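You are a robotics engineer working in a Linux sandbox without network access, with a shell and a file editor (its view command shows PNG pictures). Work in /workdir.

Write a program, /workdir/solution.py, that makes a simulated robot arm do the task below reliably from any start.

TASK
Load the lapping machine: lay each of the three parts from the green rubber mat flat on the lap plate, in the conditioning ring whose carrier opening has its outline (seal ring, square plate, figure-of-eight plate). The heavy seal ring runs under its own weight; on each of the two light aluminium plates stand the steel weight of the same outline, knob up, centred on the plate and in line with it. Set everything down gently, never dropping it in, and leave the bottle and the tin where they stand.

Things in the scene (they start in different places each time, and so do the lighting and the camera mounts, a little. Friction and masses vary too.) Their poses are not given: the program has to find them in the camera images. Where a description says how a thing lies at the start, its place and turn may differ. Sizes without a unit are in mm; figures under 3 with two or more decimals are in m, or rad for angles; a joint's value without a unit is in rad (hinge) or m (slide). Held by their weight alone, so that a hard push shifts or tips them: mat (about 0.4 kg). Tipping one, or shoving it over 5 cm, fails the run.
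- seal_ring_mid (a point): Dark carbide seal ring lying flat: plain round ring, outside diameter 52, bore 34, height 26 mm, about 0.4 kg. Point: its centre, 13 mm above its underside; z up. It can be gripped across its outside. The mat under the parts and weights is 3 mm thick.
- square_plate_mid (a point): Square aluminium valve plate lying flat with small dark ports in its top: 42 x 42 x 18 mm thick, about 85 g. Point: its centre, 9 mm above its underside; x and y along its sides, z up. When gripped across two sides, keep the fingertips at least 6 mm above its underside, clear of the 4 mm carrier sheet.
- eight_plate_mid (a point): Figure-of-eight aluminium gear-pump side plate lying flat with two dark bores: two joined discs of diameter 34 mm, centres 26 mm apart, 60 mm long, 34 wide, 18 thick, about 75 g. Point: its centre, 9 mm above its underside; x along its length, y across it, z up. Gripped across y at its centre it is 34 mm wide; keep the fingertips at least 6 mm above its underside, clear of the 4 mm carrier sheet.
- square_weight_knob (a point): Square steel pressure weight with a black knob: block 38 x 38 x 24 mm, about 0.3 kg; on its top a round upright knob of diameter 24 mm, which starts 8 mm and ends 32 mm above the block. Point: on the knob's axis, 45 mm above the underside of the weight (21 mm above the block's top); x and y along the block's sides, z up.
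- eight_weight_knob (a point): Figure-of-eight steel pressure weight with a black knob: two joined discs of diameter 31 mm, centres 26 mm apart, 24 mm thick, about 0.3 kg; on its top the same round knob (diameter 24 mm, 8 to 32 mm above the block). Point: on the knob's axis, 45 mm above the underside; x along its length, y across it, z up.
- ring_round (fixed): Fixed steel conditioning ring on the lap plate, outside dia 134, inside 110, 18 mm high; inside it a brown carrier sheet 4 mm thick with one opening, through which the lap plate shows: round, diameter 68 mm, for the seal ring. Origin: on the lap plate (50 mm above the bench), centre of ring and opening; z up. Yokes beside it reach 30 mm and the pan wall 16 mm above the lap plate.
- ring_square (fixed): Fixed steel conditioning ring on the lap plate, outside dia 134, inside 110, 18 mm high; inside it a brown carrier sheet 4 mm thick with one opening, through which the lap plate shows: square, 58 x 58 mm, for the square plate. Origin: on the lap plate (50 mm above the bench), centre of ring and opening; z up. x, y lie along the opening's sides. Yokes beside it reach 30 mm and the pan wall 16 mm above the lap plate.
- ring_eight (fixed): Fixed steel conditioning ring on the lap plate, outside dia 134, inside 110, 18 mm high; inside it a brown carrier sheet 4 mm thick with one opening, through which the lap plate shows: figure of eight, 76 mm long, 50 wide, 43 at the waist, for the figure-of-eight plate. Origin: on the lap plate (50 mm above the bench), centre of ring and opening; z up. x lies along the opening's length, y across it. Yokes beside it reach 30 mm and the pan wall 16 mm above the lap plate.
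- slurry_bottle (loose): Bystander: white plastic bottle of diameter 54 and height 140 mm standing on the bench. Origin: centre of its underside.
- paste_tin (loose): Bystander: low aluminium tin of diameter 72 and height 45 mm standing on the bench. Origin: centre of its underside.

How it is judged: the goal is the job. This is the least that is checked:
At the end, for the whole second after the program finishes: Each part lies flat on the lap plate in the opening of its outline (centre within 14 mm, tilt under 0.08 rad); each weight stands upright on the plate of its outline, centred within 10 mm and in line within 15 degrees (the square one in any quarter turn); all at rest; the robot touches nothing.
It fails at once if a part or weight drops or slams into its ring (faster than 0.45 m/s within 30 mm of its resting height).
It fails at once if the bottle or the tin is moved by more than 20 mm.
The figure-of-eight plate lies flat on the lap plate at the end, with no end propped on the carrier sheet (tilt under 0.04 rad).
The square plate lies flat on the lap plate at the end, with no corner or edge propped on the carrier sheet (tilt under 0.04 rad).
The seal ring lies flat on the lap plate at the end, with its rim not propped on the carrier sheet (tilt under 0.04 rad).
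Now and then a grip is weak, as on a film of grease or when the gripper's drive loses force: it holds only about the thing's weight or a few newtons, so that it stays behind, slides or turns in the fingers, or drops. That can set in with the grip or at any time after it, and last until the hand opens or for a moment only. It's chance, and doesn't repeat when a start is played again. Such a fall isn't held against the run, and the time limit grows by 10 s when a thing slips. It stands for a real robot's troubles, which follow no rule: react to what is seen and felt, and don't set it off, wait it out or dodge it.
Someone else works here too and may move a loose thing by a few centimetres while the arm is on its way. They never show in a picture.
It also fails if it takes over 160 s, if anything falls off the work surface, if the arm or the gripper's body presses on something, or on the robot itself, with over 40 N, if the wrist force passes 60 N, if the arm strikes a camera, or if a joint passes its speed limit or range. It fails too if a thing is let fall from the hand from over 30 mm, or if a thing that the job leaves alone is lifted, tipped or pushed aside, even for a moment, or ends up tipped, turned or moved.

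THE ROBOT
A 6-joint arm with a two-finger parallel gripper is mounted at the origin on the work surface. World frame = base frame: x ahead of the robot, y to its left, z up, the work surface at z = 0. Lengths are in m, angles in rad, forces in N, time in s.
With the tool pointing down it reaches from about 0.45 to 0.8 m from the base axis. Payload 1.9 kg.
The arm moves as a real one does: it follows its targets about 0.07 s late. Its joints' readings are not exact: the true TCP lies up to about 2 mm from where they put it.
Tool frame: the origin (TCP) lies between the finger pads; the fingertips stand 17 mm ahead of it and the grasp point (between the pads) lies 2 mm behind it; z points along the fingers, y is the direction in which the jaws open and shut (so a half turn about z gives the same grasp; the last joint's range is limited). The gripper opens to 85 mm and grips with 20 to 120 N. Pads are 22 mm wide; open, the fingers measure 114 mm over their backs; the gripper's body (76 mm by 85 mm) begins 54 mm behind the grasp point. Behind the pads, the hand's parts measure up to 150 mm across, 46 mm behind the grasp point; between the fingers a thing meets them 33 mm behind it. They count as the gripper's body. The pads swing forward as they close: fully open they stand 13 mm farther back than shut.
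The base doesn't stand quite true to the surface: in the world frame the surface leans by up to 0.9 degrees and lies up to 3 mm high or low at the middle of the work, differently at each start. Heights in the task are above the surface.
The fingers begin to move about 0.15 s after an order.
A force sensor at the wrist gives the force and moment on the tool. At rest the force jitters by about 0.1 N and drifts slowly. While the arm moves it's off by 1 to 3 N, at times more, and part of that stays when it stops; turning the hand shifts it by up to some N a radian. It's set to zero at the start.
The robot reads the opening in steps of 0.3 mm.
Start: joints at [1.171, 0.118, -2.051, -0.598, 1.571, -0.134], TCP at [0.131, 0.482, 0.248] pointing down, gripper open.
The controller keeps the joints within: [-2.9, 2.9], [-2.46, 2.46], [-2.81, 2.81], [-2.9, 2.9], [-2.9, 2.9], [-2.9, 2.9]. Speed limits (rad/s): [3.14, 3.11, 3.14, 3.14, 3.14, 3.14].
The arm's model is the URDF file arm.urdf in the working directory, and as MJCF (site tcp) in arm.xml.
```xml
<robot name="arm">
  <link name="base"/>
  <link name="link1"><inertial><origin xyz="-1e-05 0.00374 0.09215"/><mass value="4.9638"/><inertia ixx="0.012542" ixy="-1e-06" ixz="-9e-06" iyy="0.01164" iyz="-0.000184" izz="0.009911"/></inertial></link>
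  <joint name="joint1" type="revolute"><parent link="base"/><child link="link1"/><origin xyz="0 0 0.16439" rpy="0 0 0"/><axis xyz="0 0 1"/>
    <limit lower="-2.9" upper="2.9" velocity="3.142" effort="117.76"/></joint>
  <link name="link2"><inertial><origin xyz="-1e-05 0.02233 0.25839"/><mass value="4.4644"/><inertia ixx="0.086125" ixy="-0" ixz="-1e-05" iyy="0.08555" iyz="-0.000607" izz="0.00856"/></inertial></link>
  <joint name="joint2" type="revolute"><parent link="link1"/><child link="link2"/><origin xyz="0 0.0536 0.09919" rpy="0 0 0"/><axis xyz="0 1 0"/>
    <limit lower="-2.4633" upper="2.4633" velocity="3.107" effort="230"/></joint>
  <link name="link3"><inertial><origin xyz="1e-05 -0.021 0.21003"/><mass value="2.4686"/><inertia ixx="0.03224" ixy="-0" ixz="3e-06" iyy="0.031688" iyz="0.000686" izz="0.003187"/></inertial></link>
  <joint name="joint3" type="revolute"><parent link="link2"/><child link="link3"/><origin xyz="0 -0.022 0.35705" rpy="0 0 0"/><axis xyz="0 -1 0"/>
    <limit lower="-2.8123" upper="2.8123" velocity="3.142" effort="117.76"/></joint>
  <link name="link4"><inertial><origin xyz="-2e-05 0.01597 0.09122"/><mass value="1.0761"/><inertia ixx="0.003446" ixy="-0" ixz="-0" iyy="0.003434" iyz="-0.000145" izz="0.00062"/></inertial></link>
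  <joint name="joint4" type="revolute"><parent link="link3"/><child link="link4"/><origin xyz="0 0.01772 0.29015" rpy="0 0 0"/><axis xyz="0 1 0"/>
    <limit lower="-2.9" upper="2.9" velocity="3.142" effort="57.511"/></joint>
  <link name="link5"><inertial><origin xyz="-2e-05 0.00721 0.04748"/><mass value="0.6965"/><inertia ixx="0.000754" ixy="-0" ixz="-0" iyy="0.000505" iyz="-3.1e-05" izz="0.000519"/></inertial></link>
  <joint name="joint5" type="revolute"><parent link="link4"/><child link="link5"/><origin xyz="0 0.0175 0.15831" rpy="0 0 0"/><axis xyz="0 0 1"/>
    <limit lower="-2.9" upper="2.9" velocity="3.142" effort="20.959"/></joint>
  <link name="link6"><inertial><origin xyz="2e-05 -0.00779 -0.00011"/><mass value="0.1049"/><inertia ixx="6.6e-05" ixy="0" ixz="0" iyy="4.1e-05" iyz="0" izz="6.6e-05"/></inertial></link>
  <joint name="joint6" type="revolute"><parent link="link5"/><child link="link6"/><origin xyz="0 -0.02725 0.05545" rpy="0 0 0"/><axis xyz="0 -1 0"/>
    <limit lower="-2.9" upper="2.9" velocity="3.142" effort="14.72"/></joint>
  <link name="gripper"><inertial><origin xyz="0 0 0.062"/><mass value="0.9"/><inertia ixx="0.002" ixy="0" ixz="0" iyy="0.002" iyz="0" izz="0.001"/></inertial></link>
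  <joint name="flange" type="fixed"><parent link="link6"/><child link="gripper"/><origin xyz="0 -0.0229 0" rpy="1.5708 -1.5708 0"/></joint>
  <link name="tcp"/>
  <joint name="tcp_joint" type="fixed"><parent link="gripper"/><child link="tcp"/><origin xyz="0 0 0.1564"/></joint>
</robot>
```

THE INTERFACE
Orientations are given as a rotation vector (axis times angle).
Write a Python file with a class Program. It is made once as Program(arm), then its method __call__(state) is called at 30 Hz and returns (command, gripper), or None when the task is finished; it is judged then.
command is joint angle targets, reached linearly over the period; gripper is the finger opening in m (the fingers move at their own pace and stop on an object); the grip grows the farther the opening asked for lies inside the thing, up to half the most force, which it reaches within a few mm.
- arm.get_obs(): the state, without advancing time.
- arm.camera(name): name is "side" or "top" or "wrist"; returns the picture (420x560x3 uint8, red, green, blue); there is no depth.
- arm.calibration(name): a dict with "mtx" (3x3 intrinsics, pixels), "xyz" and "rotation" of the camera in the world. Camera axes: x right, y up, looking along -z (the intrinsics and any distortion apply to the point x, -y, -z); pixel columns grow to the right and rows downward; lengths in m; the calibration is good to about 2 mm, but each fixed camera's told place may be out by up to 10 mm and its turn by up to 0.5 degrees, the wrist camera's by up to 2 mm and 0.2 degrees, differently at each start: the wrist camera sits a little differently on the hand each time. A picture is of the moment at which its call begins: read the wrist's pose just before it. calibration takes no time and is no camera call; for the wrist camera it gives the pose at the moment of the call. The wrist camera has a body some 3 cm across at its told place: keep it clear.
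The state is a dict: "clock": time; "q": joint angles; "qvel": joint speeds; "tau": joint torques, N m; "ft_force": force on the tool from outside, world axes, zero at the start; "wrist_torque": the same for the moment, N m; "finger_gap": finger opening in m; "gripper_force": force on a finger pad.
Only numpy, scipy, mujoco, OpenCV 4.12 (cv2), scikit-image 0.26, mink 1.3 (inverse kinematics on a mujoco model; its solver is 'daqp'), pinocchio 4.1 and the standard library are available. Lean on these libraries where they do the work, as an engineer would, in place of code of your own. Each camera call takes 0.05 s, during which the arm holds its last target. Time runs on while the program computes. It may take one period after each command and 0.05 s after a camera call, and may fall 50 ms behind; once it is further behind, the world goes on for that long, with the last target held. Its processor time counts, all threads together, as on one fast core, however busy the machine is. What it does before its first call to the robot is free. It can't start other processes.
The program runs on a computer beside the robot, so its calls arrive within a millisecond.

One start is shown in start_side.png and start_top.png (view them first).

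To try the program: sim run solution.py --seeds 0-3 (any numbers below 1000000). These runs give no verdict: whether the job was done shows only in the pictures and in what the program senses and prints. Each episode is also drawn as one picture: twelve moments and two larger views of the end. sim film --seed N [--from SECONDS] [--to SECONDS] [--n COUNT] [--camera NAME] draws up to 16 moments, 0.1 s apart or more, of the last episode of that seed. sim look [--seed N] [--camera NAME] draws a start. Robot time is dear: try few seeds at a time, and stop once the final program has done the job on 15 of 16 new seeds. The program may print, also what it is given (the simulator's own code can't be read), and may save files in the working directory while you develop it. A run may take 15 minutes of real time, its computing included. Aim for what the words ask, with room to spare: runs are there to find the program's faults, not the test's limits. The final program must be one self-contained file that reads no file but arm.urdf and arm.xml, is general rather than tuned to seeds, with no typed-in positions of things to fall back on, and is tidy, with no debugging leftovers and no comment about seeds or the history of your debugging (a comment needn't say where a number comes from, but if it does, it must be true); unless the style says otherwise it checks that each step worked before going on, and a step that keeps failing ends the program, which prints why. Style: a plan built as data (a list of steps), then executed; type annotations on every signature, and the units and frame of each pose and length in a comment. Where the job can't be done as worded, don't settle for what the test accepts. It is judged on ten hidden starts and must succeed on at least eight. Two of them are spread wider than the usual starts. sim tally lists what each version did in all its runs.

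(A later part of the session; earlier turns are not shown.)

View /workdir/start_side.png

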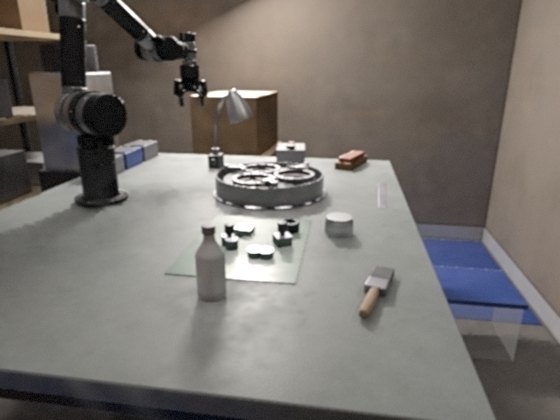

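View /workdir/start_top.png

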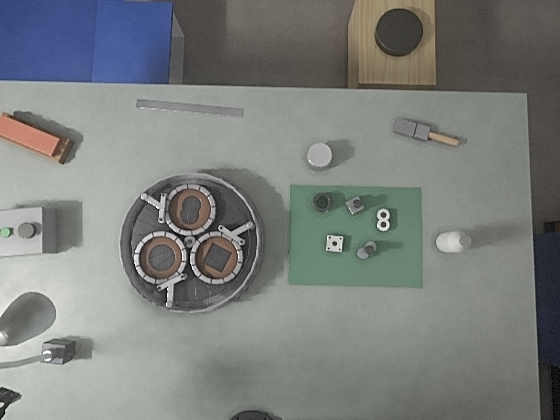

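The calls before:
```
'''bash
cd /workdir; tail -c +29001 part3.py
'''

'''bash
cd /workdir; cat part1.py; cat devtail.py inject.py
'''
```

```text
, :3]) @ np.diag([1e-6, 0.002, 0.01, 1e-6, 0.1, 0.2])
        still = fit([view], shape, gripped, np.diag([1e-4] * 3 + [2e-3] * 3), radii=(2,))
        if still.score > SEEN[shape] + 0.1:
            return False, 0.0
        starts = itertools.product(np.arange(0, 0.4 * shape.height, 5 * MM), (-0.35, 0, 0.35) if shape in WEIGHTS else (0,))
        best = max((fit([view], shape, raised(gripped, -depth) @ spin(turn), freedom, (7, 4, 2))
                    for depth, turn in starts), key=lambda match: match.score)
        if best.score < SEEN_TUMBLED:
            return tilt_of(gripped) < 0.1, 0.0
        pixels = [view.project(transform(pose, shape.hull)) for pose in (gripped, best.pose)]
        shifted = best.score > still.score + 0.12 and np.abs(pixels[0] - pixels[1]).max() > 4
        return shifted, yaw_of(np.linalg.inv(gripped) @ best.pose) * shifted

    # ------------------------------------------------------------ handling

    def travel(self, goal: Array, opening: float) -> Motion:
        """Go up, across and down to the tool pose `goal`, crossing as low as the things allow.

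        The fingers take up the `opening` (m) once they are clear.
        """
        robot, scene = self.robot, self.scene
        around = Surroundings(scene.poses, robot.load and robot.load.shape, robot.camera)
        start = robot.tool
        gap = max(opening, robot.state["finger_gap"])
        for z in np.arange(max(start[2, 3], goal[2, 3]), 0.4, 6 * MM):
            over = raised(start, z - start[2, 3]), raised(goal, z - goal[2, 3])
            if around.room(between(*over), gap, robot.load) > 18 * MM:
                break
        if z - start[2, 3] > 1 * MM:
            yield from robot.move(over[0])
        robot.opening = opening
        yield from robot.move(over[1])
        if z - goal[2, 3] > 1 * MM:
            yield from robot.move(goal, speed=0.25)

    def make_way(self, shape: Shape, goals: Sequence[Array]) -> Motion:
        """Until the thing can well go straight to a goal, move it or a neighbour to a free spot."""
        robot, scene = self.robot, self.scene
        top = self.top_view()
        for bystander in (BOTTLE, TIN):
            scene.track(top, bystander)
        for _ in range(4):
            grasp = choose_grasp(robot, scene, shape, goals)
            if grasp and grasp.room >= SNUG and grasp.grip.cost == 0:
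                return
            for other, turns in self.ways_out(shape, goals, grasp):
                spot = scene.free_spot(scene.poses[other][:2, 3], without=other)
                spots = [resting(other, spot @ spin(np.radians(yaw)), turn) for yaw in AROUND for turn in turns]
                if choose_grasp(robot, scene, other, spots):
                    self.say(f"moving the {other.name} to a free spot on the mat first")
                    yield from self.carry(other, spots)
                    break
            else:
                return

    def ways_out(self, shape: Shape, goals: Sequence[Array], grasp: Grasp | None) -> Iterator[tuple[Shape, list[Array]]]:
        """Things whose move to a free spot would improve on `grasp`, and which way up to set them."""
        scene = self.scene
        for other in sorted(LOOSE, key=lambda other: scene.apart(shape, other))[1:]:
            if scene.apart(shape, other) < 0.11 and scene.floor(scene.poses[other][:3, 3]) < LAP_TOP:
                emptier = copy.copy(scene)
                emptier.poses = {thing: pose for thing, pose in scene.poses.items() if thing is not other}
                better = choose_grasp(self.robot, emptier, shape, goals)
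                if better and (grasp is None or better.grip.cost < grasp.grip.cost or better.room > grasp.room + 2 * MM):
                    yield other, [np.eye(4)]
        if grasp is None or grasp.grip.cost > 0:
            yield shape, [np.eye(4)]
        if grasp is None and shape is not SEAL and tilt_of(scene.poses[shape]) > 0.5:
            # The hand can turn it by a quarter at a time, so it goes by way of lying on its side.
            yield shape, [tipped(np.pi / 2) @ turn for turn in shape.alike]
            if shape in PLATES:
                yield shape, [turned_over(shape)]

    def approach(self, shape: Shape, goals: Sequence[Array]) -> Motion:
        """Bring the open fingertips just over the thing, looking twice; returns the grasp."""
        robot, scene = self.robot, self.scene
        grasp = choose_grasp(robot, scene, shape, goals)
        if grasp is None:
            raise Setback(f"there is no room to grip the {shape.name}")
        short = grasp.grip.overlap + 8 * MM
        yield from self.travel(backed(scene.poses[shape] @ grasp.grip.tool, HOVER), grasp.opening)
        for _ in range(2):
            planned = scene.poses[shape]
            yield from self.observe(shape)
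            tool = scene.poses[shape] @ grasp.grip.tool
            room = Surroundings(scene.poses, shape, robot.camera).room(
                between(robot.tool, tool, 10 * MM), grasp.opening)
            if shape.shift(planned, scene.poses[shape]) > 7 * MM or room < min(grasp.room / 2, SNUG):
                raise Setback(f"the {shape.name} or a neighbour has moved")
            yield from robot.move(backed(tool, short), speed=0.15, knock=8.0)
        return grasp

    def carry(self, shape: Shape, goals: Sequence[Array]) -> Motion:
        """Pick the thing up, set it down at one of the goals, and see where it came to rest."""
        robot, scene = self.robot, self.scene
        grasp = yield from self.approach(shape, goals)
        scene.lost.add(shape)  # until it has been set down
        yield from robot.move(scene.poses[shape] @ grasp.grip.tool, speed=0.06, knock=7.0)
        # The pads give more in the unusual grips, which bear on a small patch.
        yield from robot.set_fingers(grasp.grip.width - (15 * MM if grasp.grip.cost else 9 * MM))
        if not robot.holding() or robot.state["finger_gap"] > grasp.grip.width + 4 * MM:
            yield from self.let_go(grasp.opening)
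            raise Setback(f"the fingers did not close squarely on the {shape.name}")
        yield from self.see_grip(shape, grasp.grip)
        # Should it stay behind, the fingertips must not end up level with its top and ride onto it.
        lift = 15 * MM if abs(grasp.grip.overlap - 15 * MM) > 5 * MM else 10 * MM
        yield from robot.move(raised(robot.tool, lift), speed=0.1)
        shifted, _ = yield from self.see_slide()
        if shifted:
            yield from robot.touch_down(lift + 2 * MM)
            yield from self.let_go(grasp.opening)
            raise Setback(f"the {shape.name} did not come up as it was gripped")
        yield from self.set_down(grasp.goal)
        scene.lost.discard(shape)
        yield from (self.visit(shape) if grasp.grip.cost else self.observe(shape))

    def set_down(self, goal: Array) -> Motion:
        """Take the load to the pose `goal`, lower it until it bears, and let go."""
        robot = self.robot
        shape, width, held = robot.load.shape, robot.load.width, robot.load.pose
        yield from self.travel(raised(goal @ np.linalg.inv(held), 25 * MM), robot.opening)
        shifted, turn = yield from self.see_slide()
        if shifted:
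            self.say(f"the {shape.name} has shifted in the fingers")
        # A turn in the fingers is made good here; a lean levels itself as the thing lands.
        tool = goal @ np.linalg.inv(held @ spin(turn))
        height = 25 * MM if shifted else 7 * MM
        yield from robot.move(raised(tool, height), speed=0.05, knock=7.0)
        if not (yield from robot.touch_down(height + 6 * MM)):
            self.say(f"the {shape.name} was not felt to land")
        self.scene.poses[shape] = goal
        yield from self.let_go(width + RELEASE)

    def let_go(self, opening: float) -> Motion:
        """Open the fingers to `opening` (m) and draw the hand back to where it sees what it held."""
        robot = self.robot
        robot.load = None
        yield from robot.set_fingers(opening)
        yield from robot.move(backed(robot.tool, HOVER), speed=0.25)

    def empty_hand(self) -> Motion:
        """After a setback, put down whatever is still in the fingers, or note where it was lost."""
        robot, scene = self.robot, self.scene
        if robot.load is None:
            return
        shape, pose = robot.load.shape, robot.last_held @ robot.load.pose
        yield from robot.wait(0.4)
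        if robot.holding():
            yield from robot.move(raised(robot.tool, 20 * MM), speed=0.1)
            spot = scene.free_spot(pose[:2, 3], without=shape)
            yield from self.set_down(resting(shape, spot, make_pose(-pose[:3, 3]) @ pose))
        else:
            scene.poses[shape] = scene.on_bench(pose[:2, 3], scene.floor(pose[:3, 3]), yaw_of(pose))
            robot.load = None


class Program:
    def __init__(self, arm: Any) -> None:
        self.robot = Robot(arm)
        self.motion = Loader(self.robot).execute(PLAN)

    def __call__(self, state: dict[str, Any]) -> tuple[Array, float] | None:
        self.robot.state = state
        return next(self.motion, None)
```

```text
"""Load a lapping machine: three parts into their rings, two weights onto their plates.

Lengths are in m, angles in rad, forces in N and times in s. A pose is a 4x4 matrix that takes
a thing's own frame (origin at the centre of its underside, z up) or the tool frame into the
world frame, unless its comment names another frame.
"""
from __future__ import annotations

import copy
import itertools
from collections.abc import Generator, Iterable, Iterator, Sequence
from dataclasses import dataclass
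from functools import cache, cached_property
from typing import Any, NamedTuple

import cv2
import mink
import mujoco
import numpy as np
from scipy.optimize import least_squares
from scipy.spatial import KDTree
from scipy.spatial.transform import Rotation

cv2.setNumThreads(1)

Array = np.ndarray
MM = 1e-3


# ---------------------------------------------------------------- poses

def make_pose(position: Sequence[float] = (0, 0, 0), turn: Sequence[float] = (0, 0, 0)) -> Array:
    """Pose from a position (m) and a rotation vector (rad), both in the parent frame."""
    pose = np.eye(4)
    pose[:3, :3] = cv2.Rodrigues(np.asarray(turn, float))[0]
    pose[:3, 3] = position
    return pose


def spin(angle: float) -> Array:
    """Turn by `angle` (rad) about the local z axis."""
    return make_pose(turn=(0, 0, angle))


def raised(pose: Array, height: float) -> Array:
    """`pose` moved up the world z axis by `height` (m)."""
    return make_pose((0, 0, height)) @ pose


def backed(tool: Array, distance: float) -> Array:
    """The tool drawn back along its own axis by `distance` (m)."""
    return tool @ make_pose((0, 0, -distance))


def transform(pose: Array, points: Array) -> Array:
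    """Points (m) from the pose's own frame into its parent frame."""
    return points @ pose[:3, :3].T + pose[:3, 3]


def wrap(angle: float, period: float = 2 * np.pi) -> float:
    """`angle` (rad) brought within half a period of zero."""
    return (angle + period / 2) % period - period / 2


def yaw_of(pose: Array) -> float:
    """Heading (rad) of the pose's x axis about its parent's z axis."""
    return float(np.arctan2(pose[1, 0], pose[0, 0]))


def tilt_of(pose: Array) -> float:
    """Angle (rad) between the pose's z axis and its parent's."""
    return float(np.arccos(np.clip(pose[2, 2], -1, 1)))


# ---------------------------------------------------------------- shapes

LOBE = 13 * MM  # from the centre of a figure of eight to either disc's centre, along its x


@cache
def outline(kind: str, width: float, most: int = 56) -> tuple[Array, Array]:
    """Points (m) on a centred outline in the xy plane, and its outward normals.

    They lie about 3 mm apart, but no more than `most` to a circle.
    """
    if kind == "square":
        along = np.linspace(-1, 1, round(width / (3 * MM)) + 1)[1:-1]
        side = np.c_[np.ones_like(along), along, 0 * along] * width / 2
        turns = [spin(k * np.pi / 2) for k in range(4)]
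        return (np.vstack([transform(turn, side) for turn in turns]),
                np.vstack([np.tile(turn[:3, 0], (len(side), 1)) for turn in turns]))
    angles = np.linspace(0, 2 * np.pi, int(np.clip(width / MM, 8, most)), endpoint=False)
    normals = np.c_[np.cos(angles), np.sin(angles), 0 * angles]
    points = normals * width / 2
    if kind == "round":
        return points, normals
    outer = points[:, 0] + LOBE > 1.5 * MM
    lobe = points[outer] + (LOBE, 0, 0)
    return np.vstack([lobe, -lobe]), np.vstack([normals[outer], -normals[outer]])


@dataclass(frozen=True)
class Prism:
    """Upright solid about the z axis of a thing's frame; lengths in m."""
    kind: str  # "round", "square" or "eight"
    width: float
    low: float
    high: float
    bore: float = 0.0
    bevel: float = 0.4 * MM  # by which its end faces look smaller
    domed: bool = False  # its top has no sharp rim

    @property
    def axes(self) -> tuple[float, ...]:
        """x (m, own frame) of the axis of each of its discs."""
        return {"round": (0.0,), "eight": (-LOBE, LOBE), "square": ()}[self.kind]

    def flanks(self, eye: Array) -> list[Array]:
        """Feet (m, own frame) of the upright lines that outline it from `eye` (m, own frame)."""
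        radius = self.width / 2
        if self.kind == "square":
            return [np.array([x, y, 0]) * radius for x in (-1, 1) for y in (-1, 1)]
        feet = []
        for x, sign in itertools.product(self.axes, (-1, 1)):
            spread = np.arccos(min(radius / np.hypot(eye[0] - x, eye[1]), 1))
            angle = np.arctan2(eye[1], eye[0] - x) + sign * (spread - 0.02)
            feet.append(np.array([x + radius * np.cos(angle), radius * np.sin(angle), 0]))
        return feet

    def mjcf(self) -> str:
        radius, middle, half = self.width / 2, (self.low + self.high) / 2, (self.high - self.low) / 2
        if self.kind == "square":
            return f'<geom type="box" size="{radius} {radius} {half}" pos="0 0 {middle}"/>'
        if self.bore:
            wall = (self.width - self.bore) / 4
            return (f'<replicate count="24" euler="0 0 15"><geom type="box" size="{wall} '
                    f'{0.13 * radius} {half}" pos="{radius - wall} 0 {middle}"/></replicate>')
        return "".join(f'<geom type="cylinder" size="{radius} {half}" pos="{x} 0 {middle}"/>'
                       for x in self.axes)


@dataclass(frozen=True)
class Mark:
    """Outline seen from above only; width and centre in m, in the thing's frame."""
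    kind: str
    width: float
    centre: tuple[float, float, float]


@dataclass(frozen=True)
class Hold:
    """A place to grip a thing; lengths in m, in its own frame."""
    width: float  # between the pads
    centre: tuple[float, float, float]  # midway between them
    depth: float  # how far the fingertips reach below that, coming from straight above
    sides: tuple[float, ...]  # headings (degrees) that the tool's x axis may have
    by_faces: bool = False  # the pads lie on its top and underside, not on its walls


class Edges(NamedTuple):
    """Points (m) on a thing's edges and the tangents there, in its own frame, and their weights."""
    points: Array
    tangents: Array
    weights: Array


@dataclass(frozen=True)
class Shape:
    """What a thing looks like and how it is gripped; lengths in m, in its own frame."""
    name: str
    prisms: tuple[Prism, ...]
    marks: tuple[Mark, ...] = ()
    symmetry: int = 0  # turns about z that leave it the same; 0 if any does
    holds: tuple[Hold, ...] = ()  # the first is the usual one; the others serve after a fall

    @property
    def height(self) -> float:
        return max(prism.high for prism in self.prisms)

    @property
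    def alike(self) -> list[Array]:
        """Turns about its z axis that leave it the same; twelve stand for all those of a round thing."""
        return [spin(angle) for angle in np.linspace(0, 2 * np.pi, self.symmetry or 12, endpoint=False)]

    def centre(self, pose: Array) -> Array:
        """Its middle (m, world frame) when it stands at `pose`."""
        return transform(pose, np.array([0, 0, self.height / 2]))

    def shift(self, before: Array, after: Array) -> float:
        """How far (m) its rims move from one pose to the other."""
        return float(np.linalg.norm(transform(after - before, self.hull), axis=1).max())

    @cached_property
    def hull(self) -> Array:
        """Points (m, own frame) on the rims of all its solids."""
        return np.vstack([outline(p.kind, p.width)[0] + (0, 0, z)
                          for p in self.prisms for z in (p.low, p.high)])

    @cached_property
    def surface(self) -> Array:
        """Points (m, own frame) on its walls and end faces."""
        rims = []
        for p in self.prisms:
            top = self.height - 0.02 if p.domed else p.high
            rims += [(p.kind, p.width, z) for z in np.arange(p.low, top, 0.012)]
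            widths = (p.bore, p.width) if p.bore else np.arange(p.width, 0.008, -0.016)
            rims += [(p.kind, width, top) for width in widths]
        return np.vstack([outline(kind, width, 400)[0] + (0, 0, z) for kind, width, z in rims])

    @cached_property
    def solid(self) -> tuple[mujoco.MjModel, mujoco.MjData]:
        model = mujoco.MjModel.from_xml_string(
            f"<mujoco><worldbody>{''.join(p.mjcf() for p in self.prisms)}</worldbody></mujoco>")
        data = mujoco.MjData(model)
        mujoco.mj_forward(model, data)
        return model, data

    def edges(self, eye: Array, pixel: float) -> Edges:
        """The edges that show from `eye` (m, own frame); `pixel` is a pixel's size (m) there.

        A wall's far rim and flanks are often faint, so they count for less, and not at all when
        the wall looks so low that they would be mistaken for its near rim.
        """
        up = np.array([0.0, 0.0, 1.0])
        lines = []

        def add(points: Array, tangents: Array, weight: float) -> None:
            lines.append((points, np.broadcast_to(tangents, points.shape), np.full(len(points), weight)))

        def add_rim(kind: str, width: float, centre: Sequence[float]) -> None:
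            points, normals = outline(kind, width)
            add(points + centre, np.cross(up, normals), 1.0)

        for mark in self.marks:
            if eye[2] > mark.centre[2] + 0.2 * np.linalg.norm(eye):
                add_rim(mark.kind, mark.width, mark.centre)
        for prism in self.prisms:
            near, far = sorted((prism.low, prism.high), key=lambda z: abs(eye[2] - z))
            if not prism.domed:
                add_rim(prism.kind, prism.width - 2 * prism.bevel, near * up)
            if prism.bore:
                add_rim("round", prism.bore + 2 * prism.bevel, near * up)
            points, normals = outline(prism.kind, prism.width - prism.bevel)
            sight = (eye - points) / np.linalg.norm(eye - points, axis=1)[:, None]
            deep = np.sum(sight * normals, axis=1) * abs(far - near) > 6 * pixel
            if deep.any():
                weight = 1.0 if prism.domed else 0.4
                add(points[deep] + far * up, np.cross(up, normals[deep]), weight)
                for foot in prism.flanks(eye):
                    add(foot + np.arange(prism.low + 2 * MM, prism.high - MM, 4 * MM)[:, None] * up, up, weight)
        points, tangents, weights = (np.concatenate(column) for column in zip(*lines))
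        ranges = np.linalg.norm(points - eye, axis=1)
        rays = (points - eye) / ranges[:, None]
        hits, geoms = np.empty(len(points)), np.empty(len(points), np.int32)
        mujoco.mj_multiRay(*self.solid, eye, rays.ravel(), None, 1, -1, geoms, hits, None, len(points), 10.0)
        seen = (hits < 0) | (hits > ranges - 2.5 * MM)
        foreshortening = np.linalg.norm(np.cross(rays, tangents), axis=1)
        return Edges(points[seen], tangents[seen], (weights * foreshortening)[seen])


AROUND, FOUR_SIDES = tuple(range(0, 360, 30)), (0, 90, 180, 270)
KNOB = Prism("round", 24 * MM, 32 * MM, 56 * MM, bevel=0.9 * MM)
BY_THE_KNOB = Hold(24 * MM, (0, 0, 43 * MM), 13.5 * MM, AROUND)
BY_THE_FACES = Hold(18 * MM, (0, 0, 9 * MM), 3 * MM, (0, 180), by_faces=True)

SEAL = Shape(
    "seal ring", (Prism("round", 52 * MM, 0, 26 * MM, bore=34 * MM, bevel=0.6 * MM),),
    holds=(Hold(52 * MM, (0, 0, 17 * MM), 9 * MM, AROUND),))
SQUARE_PLATE = Shape(
    "square plate", (Prism("square", 42 * MM, 0, 18 * MM),),
    (Mark("round", 14 * MM, (0, 0, 18 * MM)),
     *(Mark("round", 6 * MM, (x * MM, y * MM, 18 * MM)) for x in (-15, 15) for y in (-15, 15))),
    symmetry=4, holds=(Hold(42 * MM, (0, 0, 13.5 * MM), 5 * MM, FOUR_SIDES), BY_THE_FACES))
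EIGHT_PLATE = Shape(
    "figure-of-eight plate", (Prism("eight", 34 * MM, 0, 18 * MM),),
    tuple(Mark("round", 17 * MM, (x, 0, 18 * MM)) for x in (-LOBE, LOBE)),
    symmetry=2, holds=(Hold(34 * MM, (0, 0, 13.5 * MM), 5 * MM, (0, 180)),
                       Hold(60 * MM, (0, 0, 13.5 * MM), 5 * MM, (90, 270)),
                       *(Hold(34 * MM, (x, 0, 13.5 * MM), 5 * MM, (-25, 0, 25, 155, 180, 205))
                         for x in (-LOBE, LOBE)),
                       BY_THE_FACES))
SQUARE_WEIGHT = Shape(
    "square weight", (Prism("square", 38 * MM, 0, 24 * MM), KNOB),
    symmetry=4, holds=(BY_THE_KNOB, Hold(38 * MM, (0, 0, 17 * MM), 6 * MM, FOUR_SIDES)))
EIGHT_WEIGHT = Shape(
    "figure-of-eight weight", (Prism("eight", 31 * MM, 0, 24 * MM), KNOB),
    symmetry=2, holds=(BY_THE_KNOB, Hold(31 * MM, (0, 0, 17 * MM), 6 * MM, (0, 180)),
                       Hold(57 * MM, (0, 0, 17 * MM), 6 * MM, (90, 270))))
PLATES, WEIGHTS = (SQUARE_PLATE, EIGHT_PLATE), (SQUARE_WEIGHT, EIGHT_WEIGHT)
LOOSE = (*PLATES, SEAL, *WEIGHTS)

RING_WALL = Prism("round", 134 * MM, 0, 18 * MM, bore=110 * MM)
ROUND_RING, SQUARE_RING, EIGHT_RING = RINGS = tuple(
    Shape(f"{kind} ring", (RING_WALL,), (Mark(kind, width * MM, (0, 0, 2 * MM)),), symmetry)
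    for kind, width, symmetry in (("round", 68, 0), ("square", 58, 4), ("eight", 50, 2)))

BOTTLE = Shape("bottle", (Prism("round", 54 * MM, 0, 95 * MM, domed=True),
                          Prism("round", 24 * MM, 124 * MM, 140 * MM)))
PAN = Shape("pan", (Prism("round", 360 * MM, 0, 66 * MM, bore=348 * MM),))
TIN = Shape("tin", (Prism("round", 72 * MM, 0, 45 * MM),))


# ---------------------------------------------------------------- vision

FAINT_EDGE = 4.0  # grey levels per pixel at which an edge counts for half


def edge_field(image: Array) -> Array:
    """Per pixel (cos, sin) of twice the colour gradient's direction, fading out on faint edges."""
    dx = cv2.Sobel(image, cv2.CV_32F, 1, 0, scale=1 / 8)
    dy = cv2.Sobel(image, cv2.CV_32F, 0, 1, scale=1 / 8)
    xx, yy, xy = (cv2.transform(product, np.full((1, 3), 1 / 3))
                  for product in (dx * dx, dy * dy, dx * dy))
    return np.dstack([xx - yy, 2 * xy]) / (xx + yy + FAINT_EDGE ** 2)[..., None]


def sample(image: Array, pixels: Array) -> Array:
    """Interpolated values at a 2-D array of (column, row) positions."""
    return cv2.remap(image, pixels.astype(np.float32), None, cv2.INTER_LINEAR,
                     borderMode=cv2.BORDER_REPLICATE)


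class Trace(NamedTuple):
    """Those of a thing's edge points (m, own frame) that are in plain sight in one picture."""
    points: Array
    pixels: Array
    normals: Array  # in the picture
    weights: Array
    full_weight: float  # with those out of sight


class View:
    """One picture and the camera that took it."""

    def __init__(self, picture: Array, calibration: dict[str, Array]) -> None:
        camera = make_pose(calibration["xyz"], calibration["rotation"]) @ np.diag([1, -1, -1, 1])
        self.eye = camera[:3, 3]  # m, world frame
        self.focal = calibration["mtx"][0, 0]
        self.matrix = calibration["mtx"] @ np.linalg.inv(camera)[:3]
        self.picture = picture
        # The square root evens out the contrast of dark things and bright ones.
        self.image = cv2.GaussianBlur(16 * np.sqrt(picture.astype(np.float32) + 8), (0, 0), 0.9)
< truncated lines 343-353 >
...]

    def on_level(self, pixels: Array, z: float) -> Array:
        """Points (m, world frame) at height `z` that the pixels look at."""
        rays = np.c_[pixels, np.ones(len(pixels))] @ np.linalg.inv(self.matrix[:, :3]).T
        return self.eye + rays * (z - self.eye[2]) / rays[:, 2:]

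    def blank(self, corners: Array) -> None:
        """Ignore the pixels covered by the convex solid with these corners (m, world frame)."""
        rim = cv2.convexHull(self.project(corners).round().astype(np.int32))
        cv2.fillConvexPoly(self.usable, rim, 0)
        cv2.polylines(self.usable, [rim], True, 0, 3)

    def edges(self, shape: Shape, pose: Array) -> Edges:
        """The shape's edges that face this camera when it stands at `pose`."""
        eye = transform(np.linalg.inv(pose), self.eye)
        return shape.edges(eye, np.linalg.norm(eye) / self.focal)

    def trace(self, shape: Shape, pose: Array) -> Trace:
        points, tangents, weights = self.edges(shape, pose)
        pixels = self.project(transform(pose, points))
        along = self.project(transform(pose, points + MM * tangents)) - pixels
        normals = along[:, ::-1] * (1, -1) / np.linalg.norm(along, axis=1)[:, None]
        seen = sample(self.usable, pixels[None])[0] > 0
        return Trace(points[seen], pixels[seen], normals[seen], weights[seen], weights.sum())

    def level_field(self, corner: Array, size: Array, step: float, z: float) -> Array:
        """Edge field on a grid at height `z` that starts at `corner` (m, world xy)."""
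        grid = np.array([[step, 0, corner[0]], [0, step, corner[1]], [0, 0, z], [0, 0, 1]])
        image, usable = (cv2.warpPerspective(source, self.matrix @ grid, tuple(size),
                                             flags=cv2.WARP_INVERSE_MAP | cv2.INTER_LINEAR)
                         for source in (self.image, self.usable))
        return np.moveaxis(edge_field(image) * usable[..., None], 2, 0).copy()


@dataclass(frozen=True)
class Match:
    pose: Array
    score: float  # 1 if every modelled edge in sight shows clearly, 0 if none does
    sight: float  # share of the modelled edges that is in sight

    @property
    def merit(self) -> float:
        """The score, marked down if much of the thing is out of sight."""
        return self.score * min(1.0, self.sight / 0.8)


def search(view: View, shape: Shape, guesses: Sequence[Array], reach: Sequence[float],
           count: int = 3, step: float = 1.5 * MM) -> list[Array]:
    """The `count` likeliest poses got by sliding the guesses up to `reach` (m, world x and y).

    The guesses differ in orientation and height, and stand at about one place.
    """
    centre = shape.centre(guesses[0])[:2]
    half = np.ceil(np.asarray(reach) / step).astype(int)
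    spread = max(np.abs(transform(guess, shape.hull)[:, :2] - centre).max() for guess in guesses)
    border = int((spread + 8 * MM) / step)
    columns, rows = 2 * half + 1
    fields: dict[float, Array] = {}
    best = np.full((rows, columns), -1.0, np.float32)
    which = np.zeros((rows, columns), int)
    for index, guess in enumerate(guesses):
        points, tangents, weights = view.edges(shape, guess)
        starts, ends = transform(guess, points), transform(guess, points + MM * tangents)
        levels = np.round(starts[:, 2] / (3 * step)) * 3 * step
        starts, ends = (view.eye + (p - view.eye) * ((levels - view.eye[2]) / (p[:, 2] - view.eye[2]))[:, None]
                        for p in (starts, ends))
        doubled = 2 * np.arctan2(*(ends - starts)[:, 1::-1].T) + np.pi
        cells = np.clip(np.round((starts[:, :2] - centre) / step).astype(int) + border, 0, 2 * border)
        total = np.zeros((rows, columns), np.float32)
        for level, (x, y), angle, share in zip(levels, cells, doubled, weights / weights.sum()):
            if level not in fields:
                fields[level] = view.level_field(centre - (half + border) * step,
                                                 2 * (half + border) + 1, step, level)
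            for plane, weight in zip(fields[level], (np.cos(angle), np.sin(angle))):
                cv2.scaleAdd(plane[y:y + rows, x:x + columns], weight * share, total, total)
        which[total > best] = index
        best = np.maximum(best, total)
    poses = []
    for _ in range(count):
        x, y = cv2.minMaxLoc(best)[3]
        poses.append(make_pose((*(((x, y) - half) * step), 0)) @ guesses[which[y, x]])
        cv2.circle(best, (x, y), 4, -1.0, cv2.FILLED)
    return poses


# How far (m along and rad about the world axes) a fit may readily move a pose.
RESTING = np.diag([0.02, 0.02, 1e-6, 1e-6, 1e-6, 0.3])
LEVEL = np.diag([0.02, 0.02, 0.02, 1e-6, 1e-6, 0.3])
FREE = np.diag([0.02, 0.02, 0.02, 0.3, 0.3, 0.3])


def nudged(pose: Array, change: Array) -> Array:
    """`pose` shifted by change[:3] (m) and turned on the spot by change[3:] (rad), world axes."""
    moved = make_pose(turn=change[3:]) @ pose
    moved[:3, 3] = pose[:3, 3] + change[:3]
    return moved


def nearest_edges(view: View, pixels: Array, normals: Array, radius: float) -> tuple[Array, Array]:
    """Where an edge lies within `radius` pixels along each normal, and how clearly (0 to 1)."""
    offsets = np.arange(-radius - 1, radius + 1.1, 0.5)
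    profiles = sample(view.image, pixels[:, None] + offsets[:, None] * normals[:, None])
    slopes = np.sqrt(np.mean((profiles[:, 2:] - profiles[:, :-2]) ** 2, axis=2))
    before, here, after = slopes[:, :-2], slopes[:, 1:-1], slopes[:, 2:]
    merit = np.sqrt(here) * ((here >= before) & (here >= after)) * np.exp(-(offsets[2:-2] / radius) ** 2)
    pick = np.arange(len(pixels)), merit.argmax(axis=1)
    fraction = (after - before)[pick] / np.maximum((4 * here - 2 * before - 2 * after)[pick], 1e-3)
    found = pixels + (offsets[2:-2][pick[1]] + 0.5 * np.clip(fraction, -1, 1))[:, None] * normals
    return found, (merit[pick] > 0) * here[pick] ** 2 / (here[pick] ** 2 + FAINT_EDGE ** 2)


def traces(views: Sequence[View], shape: Shape, pose: Array) -> list[tuple[View, Trace]]:
    """The shape's edges in each view that shows enough of them."""
    return [(view, trace) for view in views if len((trace := view.trace(shape, pose)).points) >= 20]


def rate(views: Sequence[View], shape: Shape, pose: Array) -> Match:
    """How well the pictures bear out that the shape stands at `pose`."""
    support = seen = full = 0.0
    for view, trace in traces(views, shape, pose):
        slack = max(1.5, 0.9 * MM * view.focal / np.linalg.norm(view.eye - pose[:3, 3]))  # pixels
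        found, clarity = nearest_edges(view, trace.pixels, trace.normals, 2)
        nx, ny = trace.normals.T
        aligned = np.sum(sample(view.field, found[None])[0] * np.c_[nx * nx - ny * ny, 2 * nx * ny], axis=1)
        close = np.exp(-np.sum((found - trace.pixels) ** 2, axis=1) / slack ** 2)
        support += np.sum(trace.weights * aligned * close * (clarity > 0))
        seen += trace.weights.sum()
        full += trace.full_weight
    return Match(pose, support / seen, seen / full) if seen else Match(pose, 0.0, 0.0)


def fit(views: Sequence[View], shape: Shape, guess: Array, freedom: Array,
        radii: Sequence[float] = (5, 3, 2)) -> Match:
    """Pull the shape's edges onto those in the pictures, looking `radii` pixels around in turn."""
    if not shape.symmetry:  # its turn about its own axis cannot be seen
        freedom = freedom.copy()
        freedom[3:] -= np.outer(guess[:3, 2], guess[:3, 2] @ freedom[3:])
    pose, change = guess, np.zeros(6)
    for radius in radii:
        pairs = [(view, trace, *nearest_edges(view, trace.pixels, trace.normals, radius))
                 for view, trace in traces(views, shape, pose)]

        def misfit(scaled: Array) -> Array:
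            trial = nudged(guess, freedom @ scaled)
            return np.concatenate([scaled] + [
                clarity * trace.weights
                * np.sum((view.project(transform(trial, trace.points)) - found) * trace.normals, axis=1)
                for view, trace, found, clarity in pairs])

        change = least_squares(misfit, change, loss="cauchy", f_scale=radius / 4, max_nfev=5).x
        pose = nudged(guess, freedom @ change)
    return rate(views, shape, pose)


def turns_of(shape: Shape, pose: Array) -> list[Array]:
    """`pose` turned on the spot to every distinct heading, 7.5 degrees apart."""
    count = 48 // (shape.symmetry or 48) if abs(pose[2, 2]) > 0.995 else 48
    return [nudged(pose, np.array([0, 0, 0, 0, 0, k * np.pi / 24])) for k in range(count)]


def resting(shape: Shape, ground: Array, turn: Array) -> Array:
    """The pose in which the shape, turned by `turn`, rests centrally on the pose `ground`."""
    lowest = transform(turn, shape.hull)[:, 2].min()
    return ground @ make_pose((*-shape.centre(turn)[:2], -lowest)) @ turn


def tipped(angle: float) -> Array:
    """Turn by `angle` (rad) about the local x axis."""
    return make_pose(turn=(angle, 0, 0))


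def turned_over(shape: Shape) -> Array:
    """The pose, in its own frame, of the shape upside down in the same space."""
    return make_pose((0, 0, shape.height), (np.pi, 0, 0))


def tumbles_of(shape: Shape, ground: Array) -> list[Array]:
    """The shape on the pose `ground`, tipped about that pose's x axis by any angle, on any side."""
    sides = np.arange(16 // (shape.symmetry or 16)) * np.pi / 8
    leans = np.arange(1, 10 if shape in PLATES else 8 if shape in WEIGHTS else 6) * np.pi / 10
    return [resting(shape, ground, tipped(lean) @ spin(side)) for lean in leans for side in sides]


def candidates(views: Sequence[View], shape: Shape, guesses: Sequence[Array], reach: Sequence[float],
               freedom: Array = RESTING, count: int = 3, step: float = 1.5 * MM) -> list[Match]:
    """Search the first view and fit the likeliest poses to all views; the best comes first."""
    radii = (5, 3, 2) if len(views) == 1 else (8, 6, 4, 3, 2)
    return sorted((fit(views, shape, pose, freedom, radii)
                   for pose in search(views[0], shape, guesses, reach, count, step)),
                  key=lambda match: -match.merit)


def refits(views: Sequence[View], shape: Shape, pose: Array) -> list[Match]:
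    """Free fits begun a little off `pose` in each direction, to get out of a false optimum."""
    jolts = np.diag([6 * MM, 6 * MM, 12 * MM, 0.25, 0.25, 0.2])
    middle = make_pose((0, 0, shape.height / 2))
    return [fit(views, shape, nudged(pose @ middle, jolt) @ np.linalg.inv(middle), FREE, (7, 4, 2))
            for jolt in (*jolts, *-jolts)]

import pickle,time
np.set_printoptions(precision=1,suppress=True,linewidth=200)
REC={'views':[],'ticks':[],'ev':[]}
def now(): return PROG.robot.state['clock']
_tr=Scene.track
def tr(s,v,sh):
    last=s.poses[sh];r=_tr(s,v,sh);m=rate([v],sh,s.poses[sh])
    d=(s.poses[sh][:3,3]-last[:3,3])*1e3
    if m.sight>=.5: print(f'  {now():5.1f} track v{v.idx} {sh.name} {r} s={m.score:.2f} vis={m.sight:.2f}',d[:2],'MOVED' if np.linalg.norm(d)>5 else '')
    REC['ev'].append(('track',sh.name,v.idx,s.poses[sh],last,None));return r
Scene.track=tr
_rc=Scene.recognise
def rc(s,vs,sh,pl,tb):
    r=_rc(s,vs,sh,pl,tb);print(f'  {now():5.1f} recognise',[v.idx for v in vs],sh.name,tb,pl*1e3,r,round(rate(vs,sh,s.poses[sh]).merit,2),s.poses[sh][:3,3]*1e3)
    for v in vs: REC['ev'].append(('rec',sh.name,v.idx,s.poses[sh],pl,dict((k.name,p) for k,p in s.poses.items())))
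    return r
Scene.recognise=rc
_nt=Scene.note
def nt(s,sh,m): print(f'  note {sh.name} {m.merit:.2f}');_nt(s,sh,m)
Scene.note=nt
_lk=Robot.look
def lk(s,*a,**k):
    s.lastlook=yield from _lk(s,*a,**k)
    return s.lastlook
Robot.look=lk
_sl=Loader.see_slide
def sl(s):
    h=yield from _sl(s);v,tool=s.robot.lastlook;L=s.robot.load
    print(f'  {now():5.1f} held v{v.idx} {L.shape.name} {h[0]} {np.degrees(h[1]):.1f} s={rate([v],L.shape,tool@L.looks).score:.2f}')
    REC['ev'].append(('held',L.shape.name,v.idx,tool@L.looks,tool@L.looks,tool));return h
Loader.see_slide=sl
_sg=Loader.see_grip
def sg(s,sh,g):
    yield from _sg(s,sh,g);v,tool=s.robot.lastlook;L=s.robot.load;D=L.looks@g.tool
    print(f'  {now():5.1f} grip v{v.idx} {sh.name} s={rate([v],sh,tool@L.looks).score:.2f}',(L.looks-np.linalg.inv(g.tool))[:3,3]*1e3,round(np.degrees(yaw_of(D)),1))
    REC['ev'].append(('held',sh.name,v.idx,tool@L.looks,tool@L.looks,tool))
Loader.see_grip=sg
_td=Robot.touch_down
def td(s,d):
    z=s.tool[2,3];r=yield from _td(s,d);print(f'  {now():5.1f} touch {r} sunk {(z-s.measured()[2,3])*1e3:.1f} of {d*1e3:.0f}',s.state['ft_force']);return r
Robot.touch_down=td
_cg=choose_grasp
def choose_grasp(r,sc,sh,g):
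    x=_cg(r,sc,sh,g);print(f'  {now():5.1f} grasp {sh.name}',x and f'open {x.opening*1e3:.0f} room {x.room*1e3:.1f} cost {x.grip.cost:.1f} w {x.grip.width*1e3:.0f}');return x
_vi=View.__init__
def vi(s,p,c):
    _vi(s,p,c);s.idx=len(REC['views']);REC['views'].append((p,dict(c),s.usable,now()))
View.__init__=vi
_P=Program
class Program(_P):
    def __init__(s,arm):
        global PROG
        PROG=s;super().__init__(arm);s.loader=s.motion.gi_frame.f_locals['self'];s.tag=int(abs(arm.calibration('top')['xyz'][0])*1e6);print('tag',s.tag);s.weak=False
    def save(s):
        sc=s.loader.scene;REC['poses']={k.name:v for k,v in sc.poses.items()};REC['bench']=sc.bench;REC['mat']=sc.mat
        print('bench',sc.bench*1e3,'mount',s.robot.mount_error*1e3,'top',sc.top_error*1e3)
        REC['views']=[(cv2.imencode('.jpg',p,[1,97,cv2.IMWRITE_JPEG_SAMPLING_FACTOR,cv2.IMWRITE_JPEG_SAMPLING_FACTOR_444])[1],c,cv2.imencode('.png',u)[1],t) for p,c,u,t in REC['views']];pickle.dump(REC,open(f'd/run_{s.tag}.pk','wb'))
    def __call__(s,st):
        try: r=super().__call__(st)
        except Exception:
            import traceback;print(traceback.format_exc());r=None
        REC['ticks'].append((st['clock'],*st['ft_force'],st['finger_gap'],st['gripper_force'],*s.robot.tool[:3,3],*st['q'],*st['wrist_torque']))
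        w=bool(s.robot.load) and st['gripper_force']<40
        if w and not s.weak: print(f'  {now():5.1f} WEAK',st['gripper_force'],st['finger_gap'])
        s.weak=w
        if st['clock']>157: r=None
        if r is None: s.save()
        return r

_Q=Program
class Program(_Q):
    """development only: opens the fingers once or twice in mid-carry"""
    def __init__(s,arm):
        super().__init__(arm);s.rng=np.random.default_rng(s.tag+SALT);s.until=-1
        s.todo={LOOSE[i]:s.rng.uniform(*SPAN) for i in s.rng.choice(WHO,NDROP,replace=False)}
    def __call__(s,st):
        r=super().__call__(st);L=s.robot.load
        if r is not None and L and L.shape in s.todo and s.robot.tool[2,3]>.1:
            sc=s.loader.scene
            if np.linalg.norm(s.robot.tool[:2,3]-sc.poses[PAN][:2,3])<s.todo[L.shape]:
                print(f'  {now():5.1f} INJECT',L.shape.name,s.todo.pop(L.shape));s.until=st['clock']+.2;s.w=L.width+.003
        if r is not None and st['clock']<s.until: r=r[0],s.w
        return r
```

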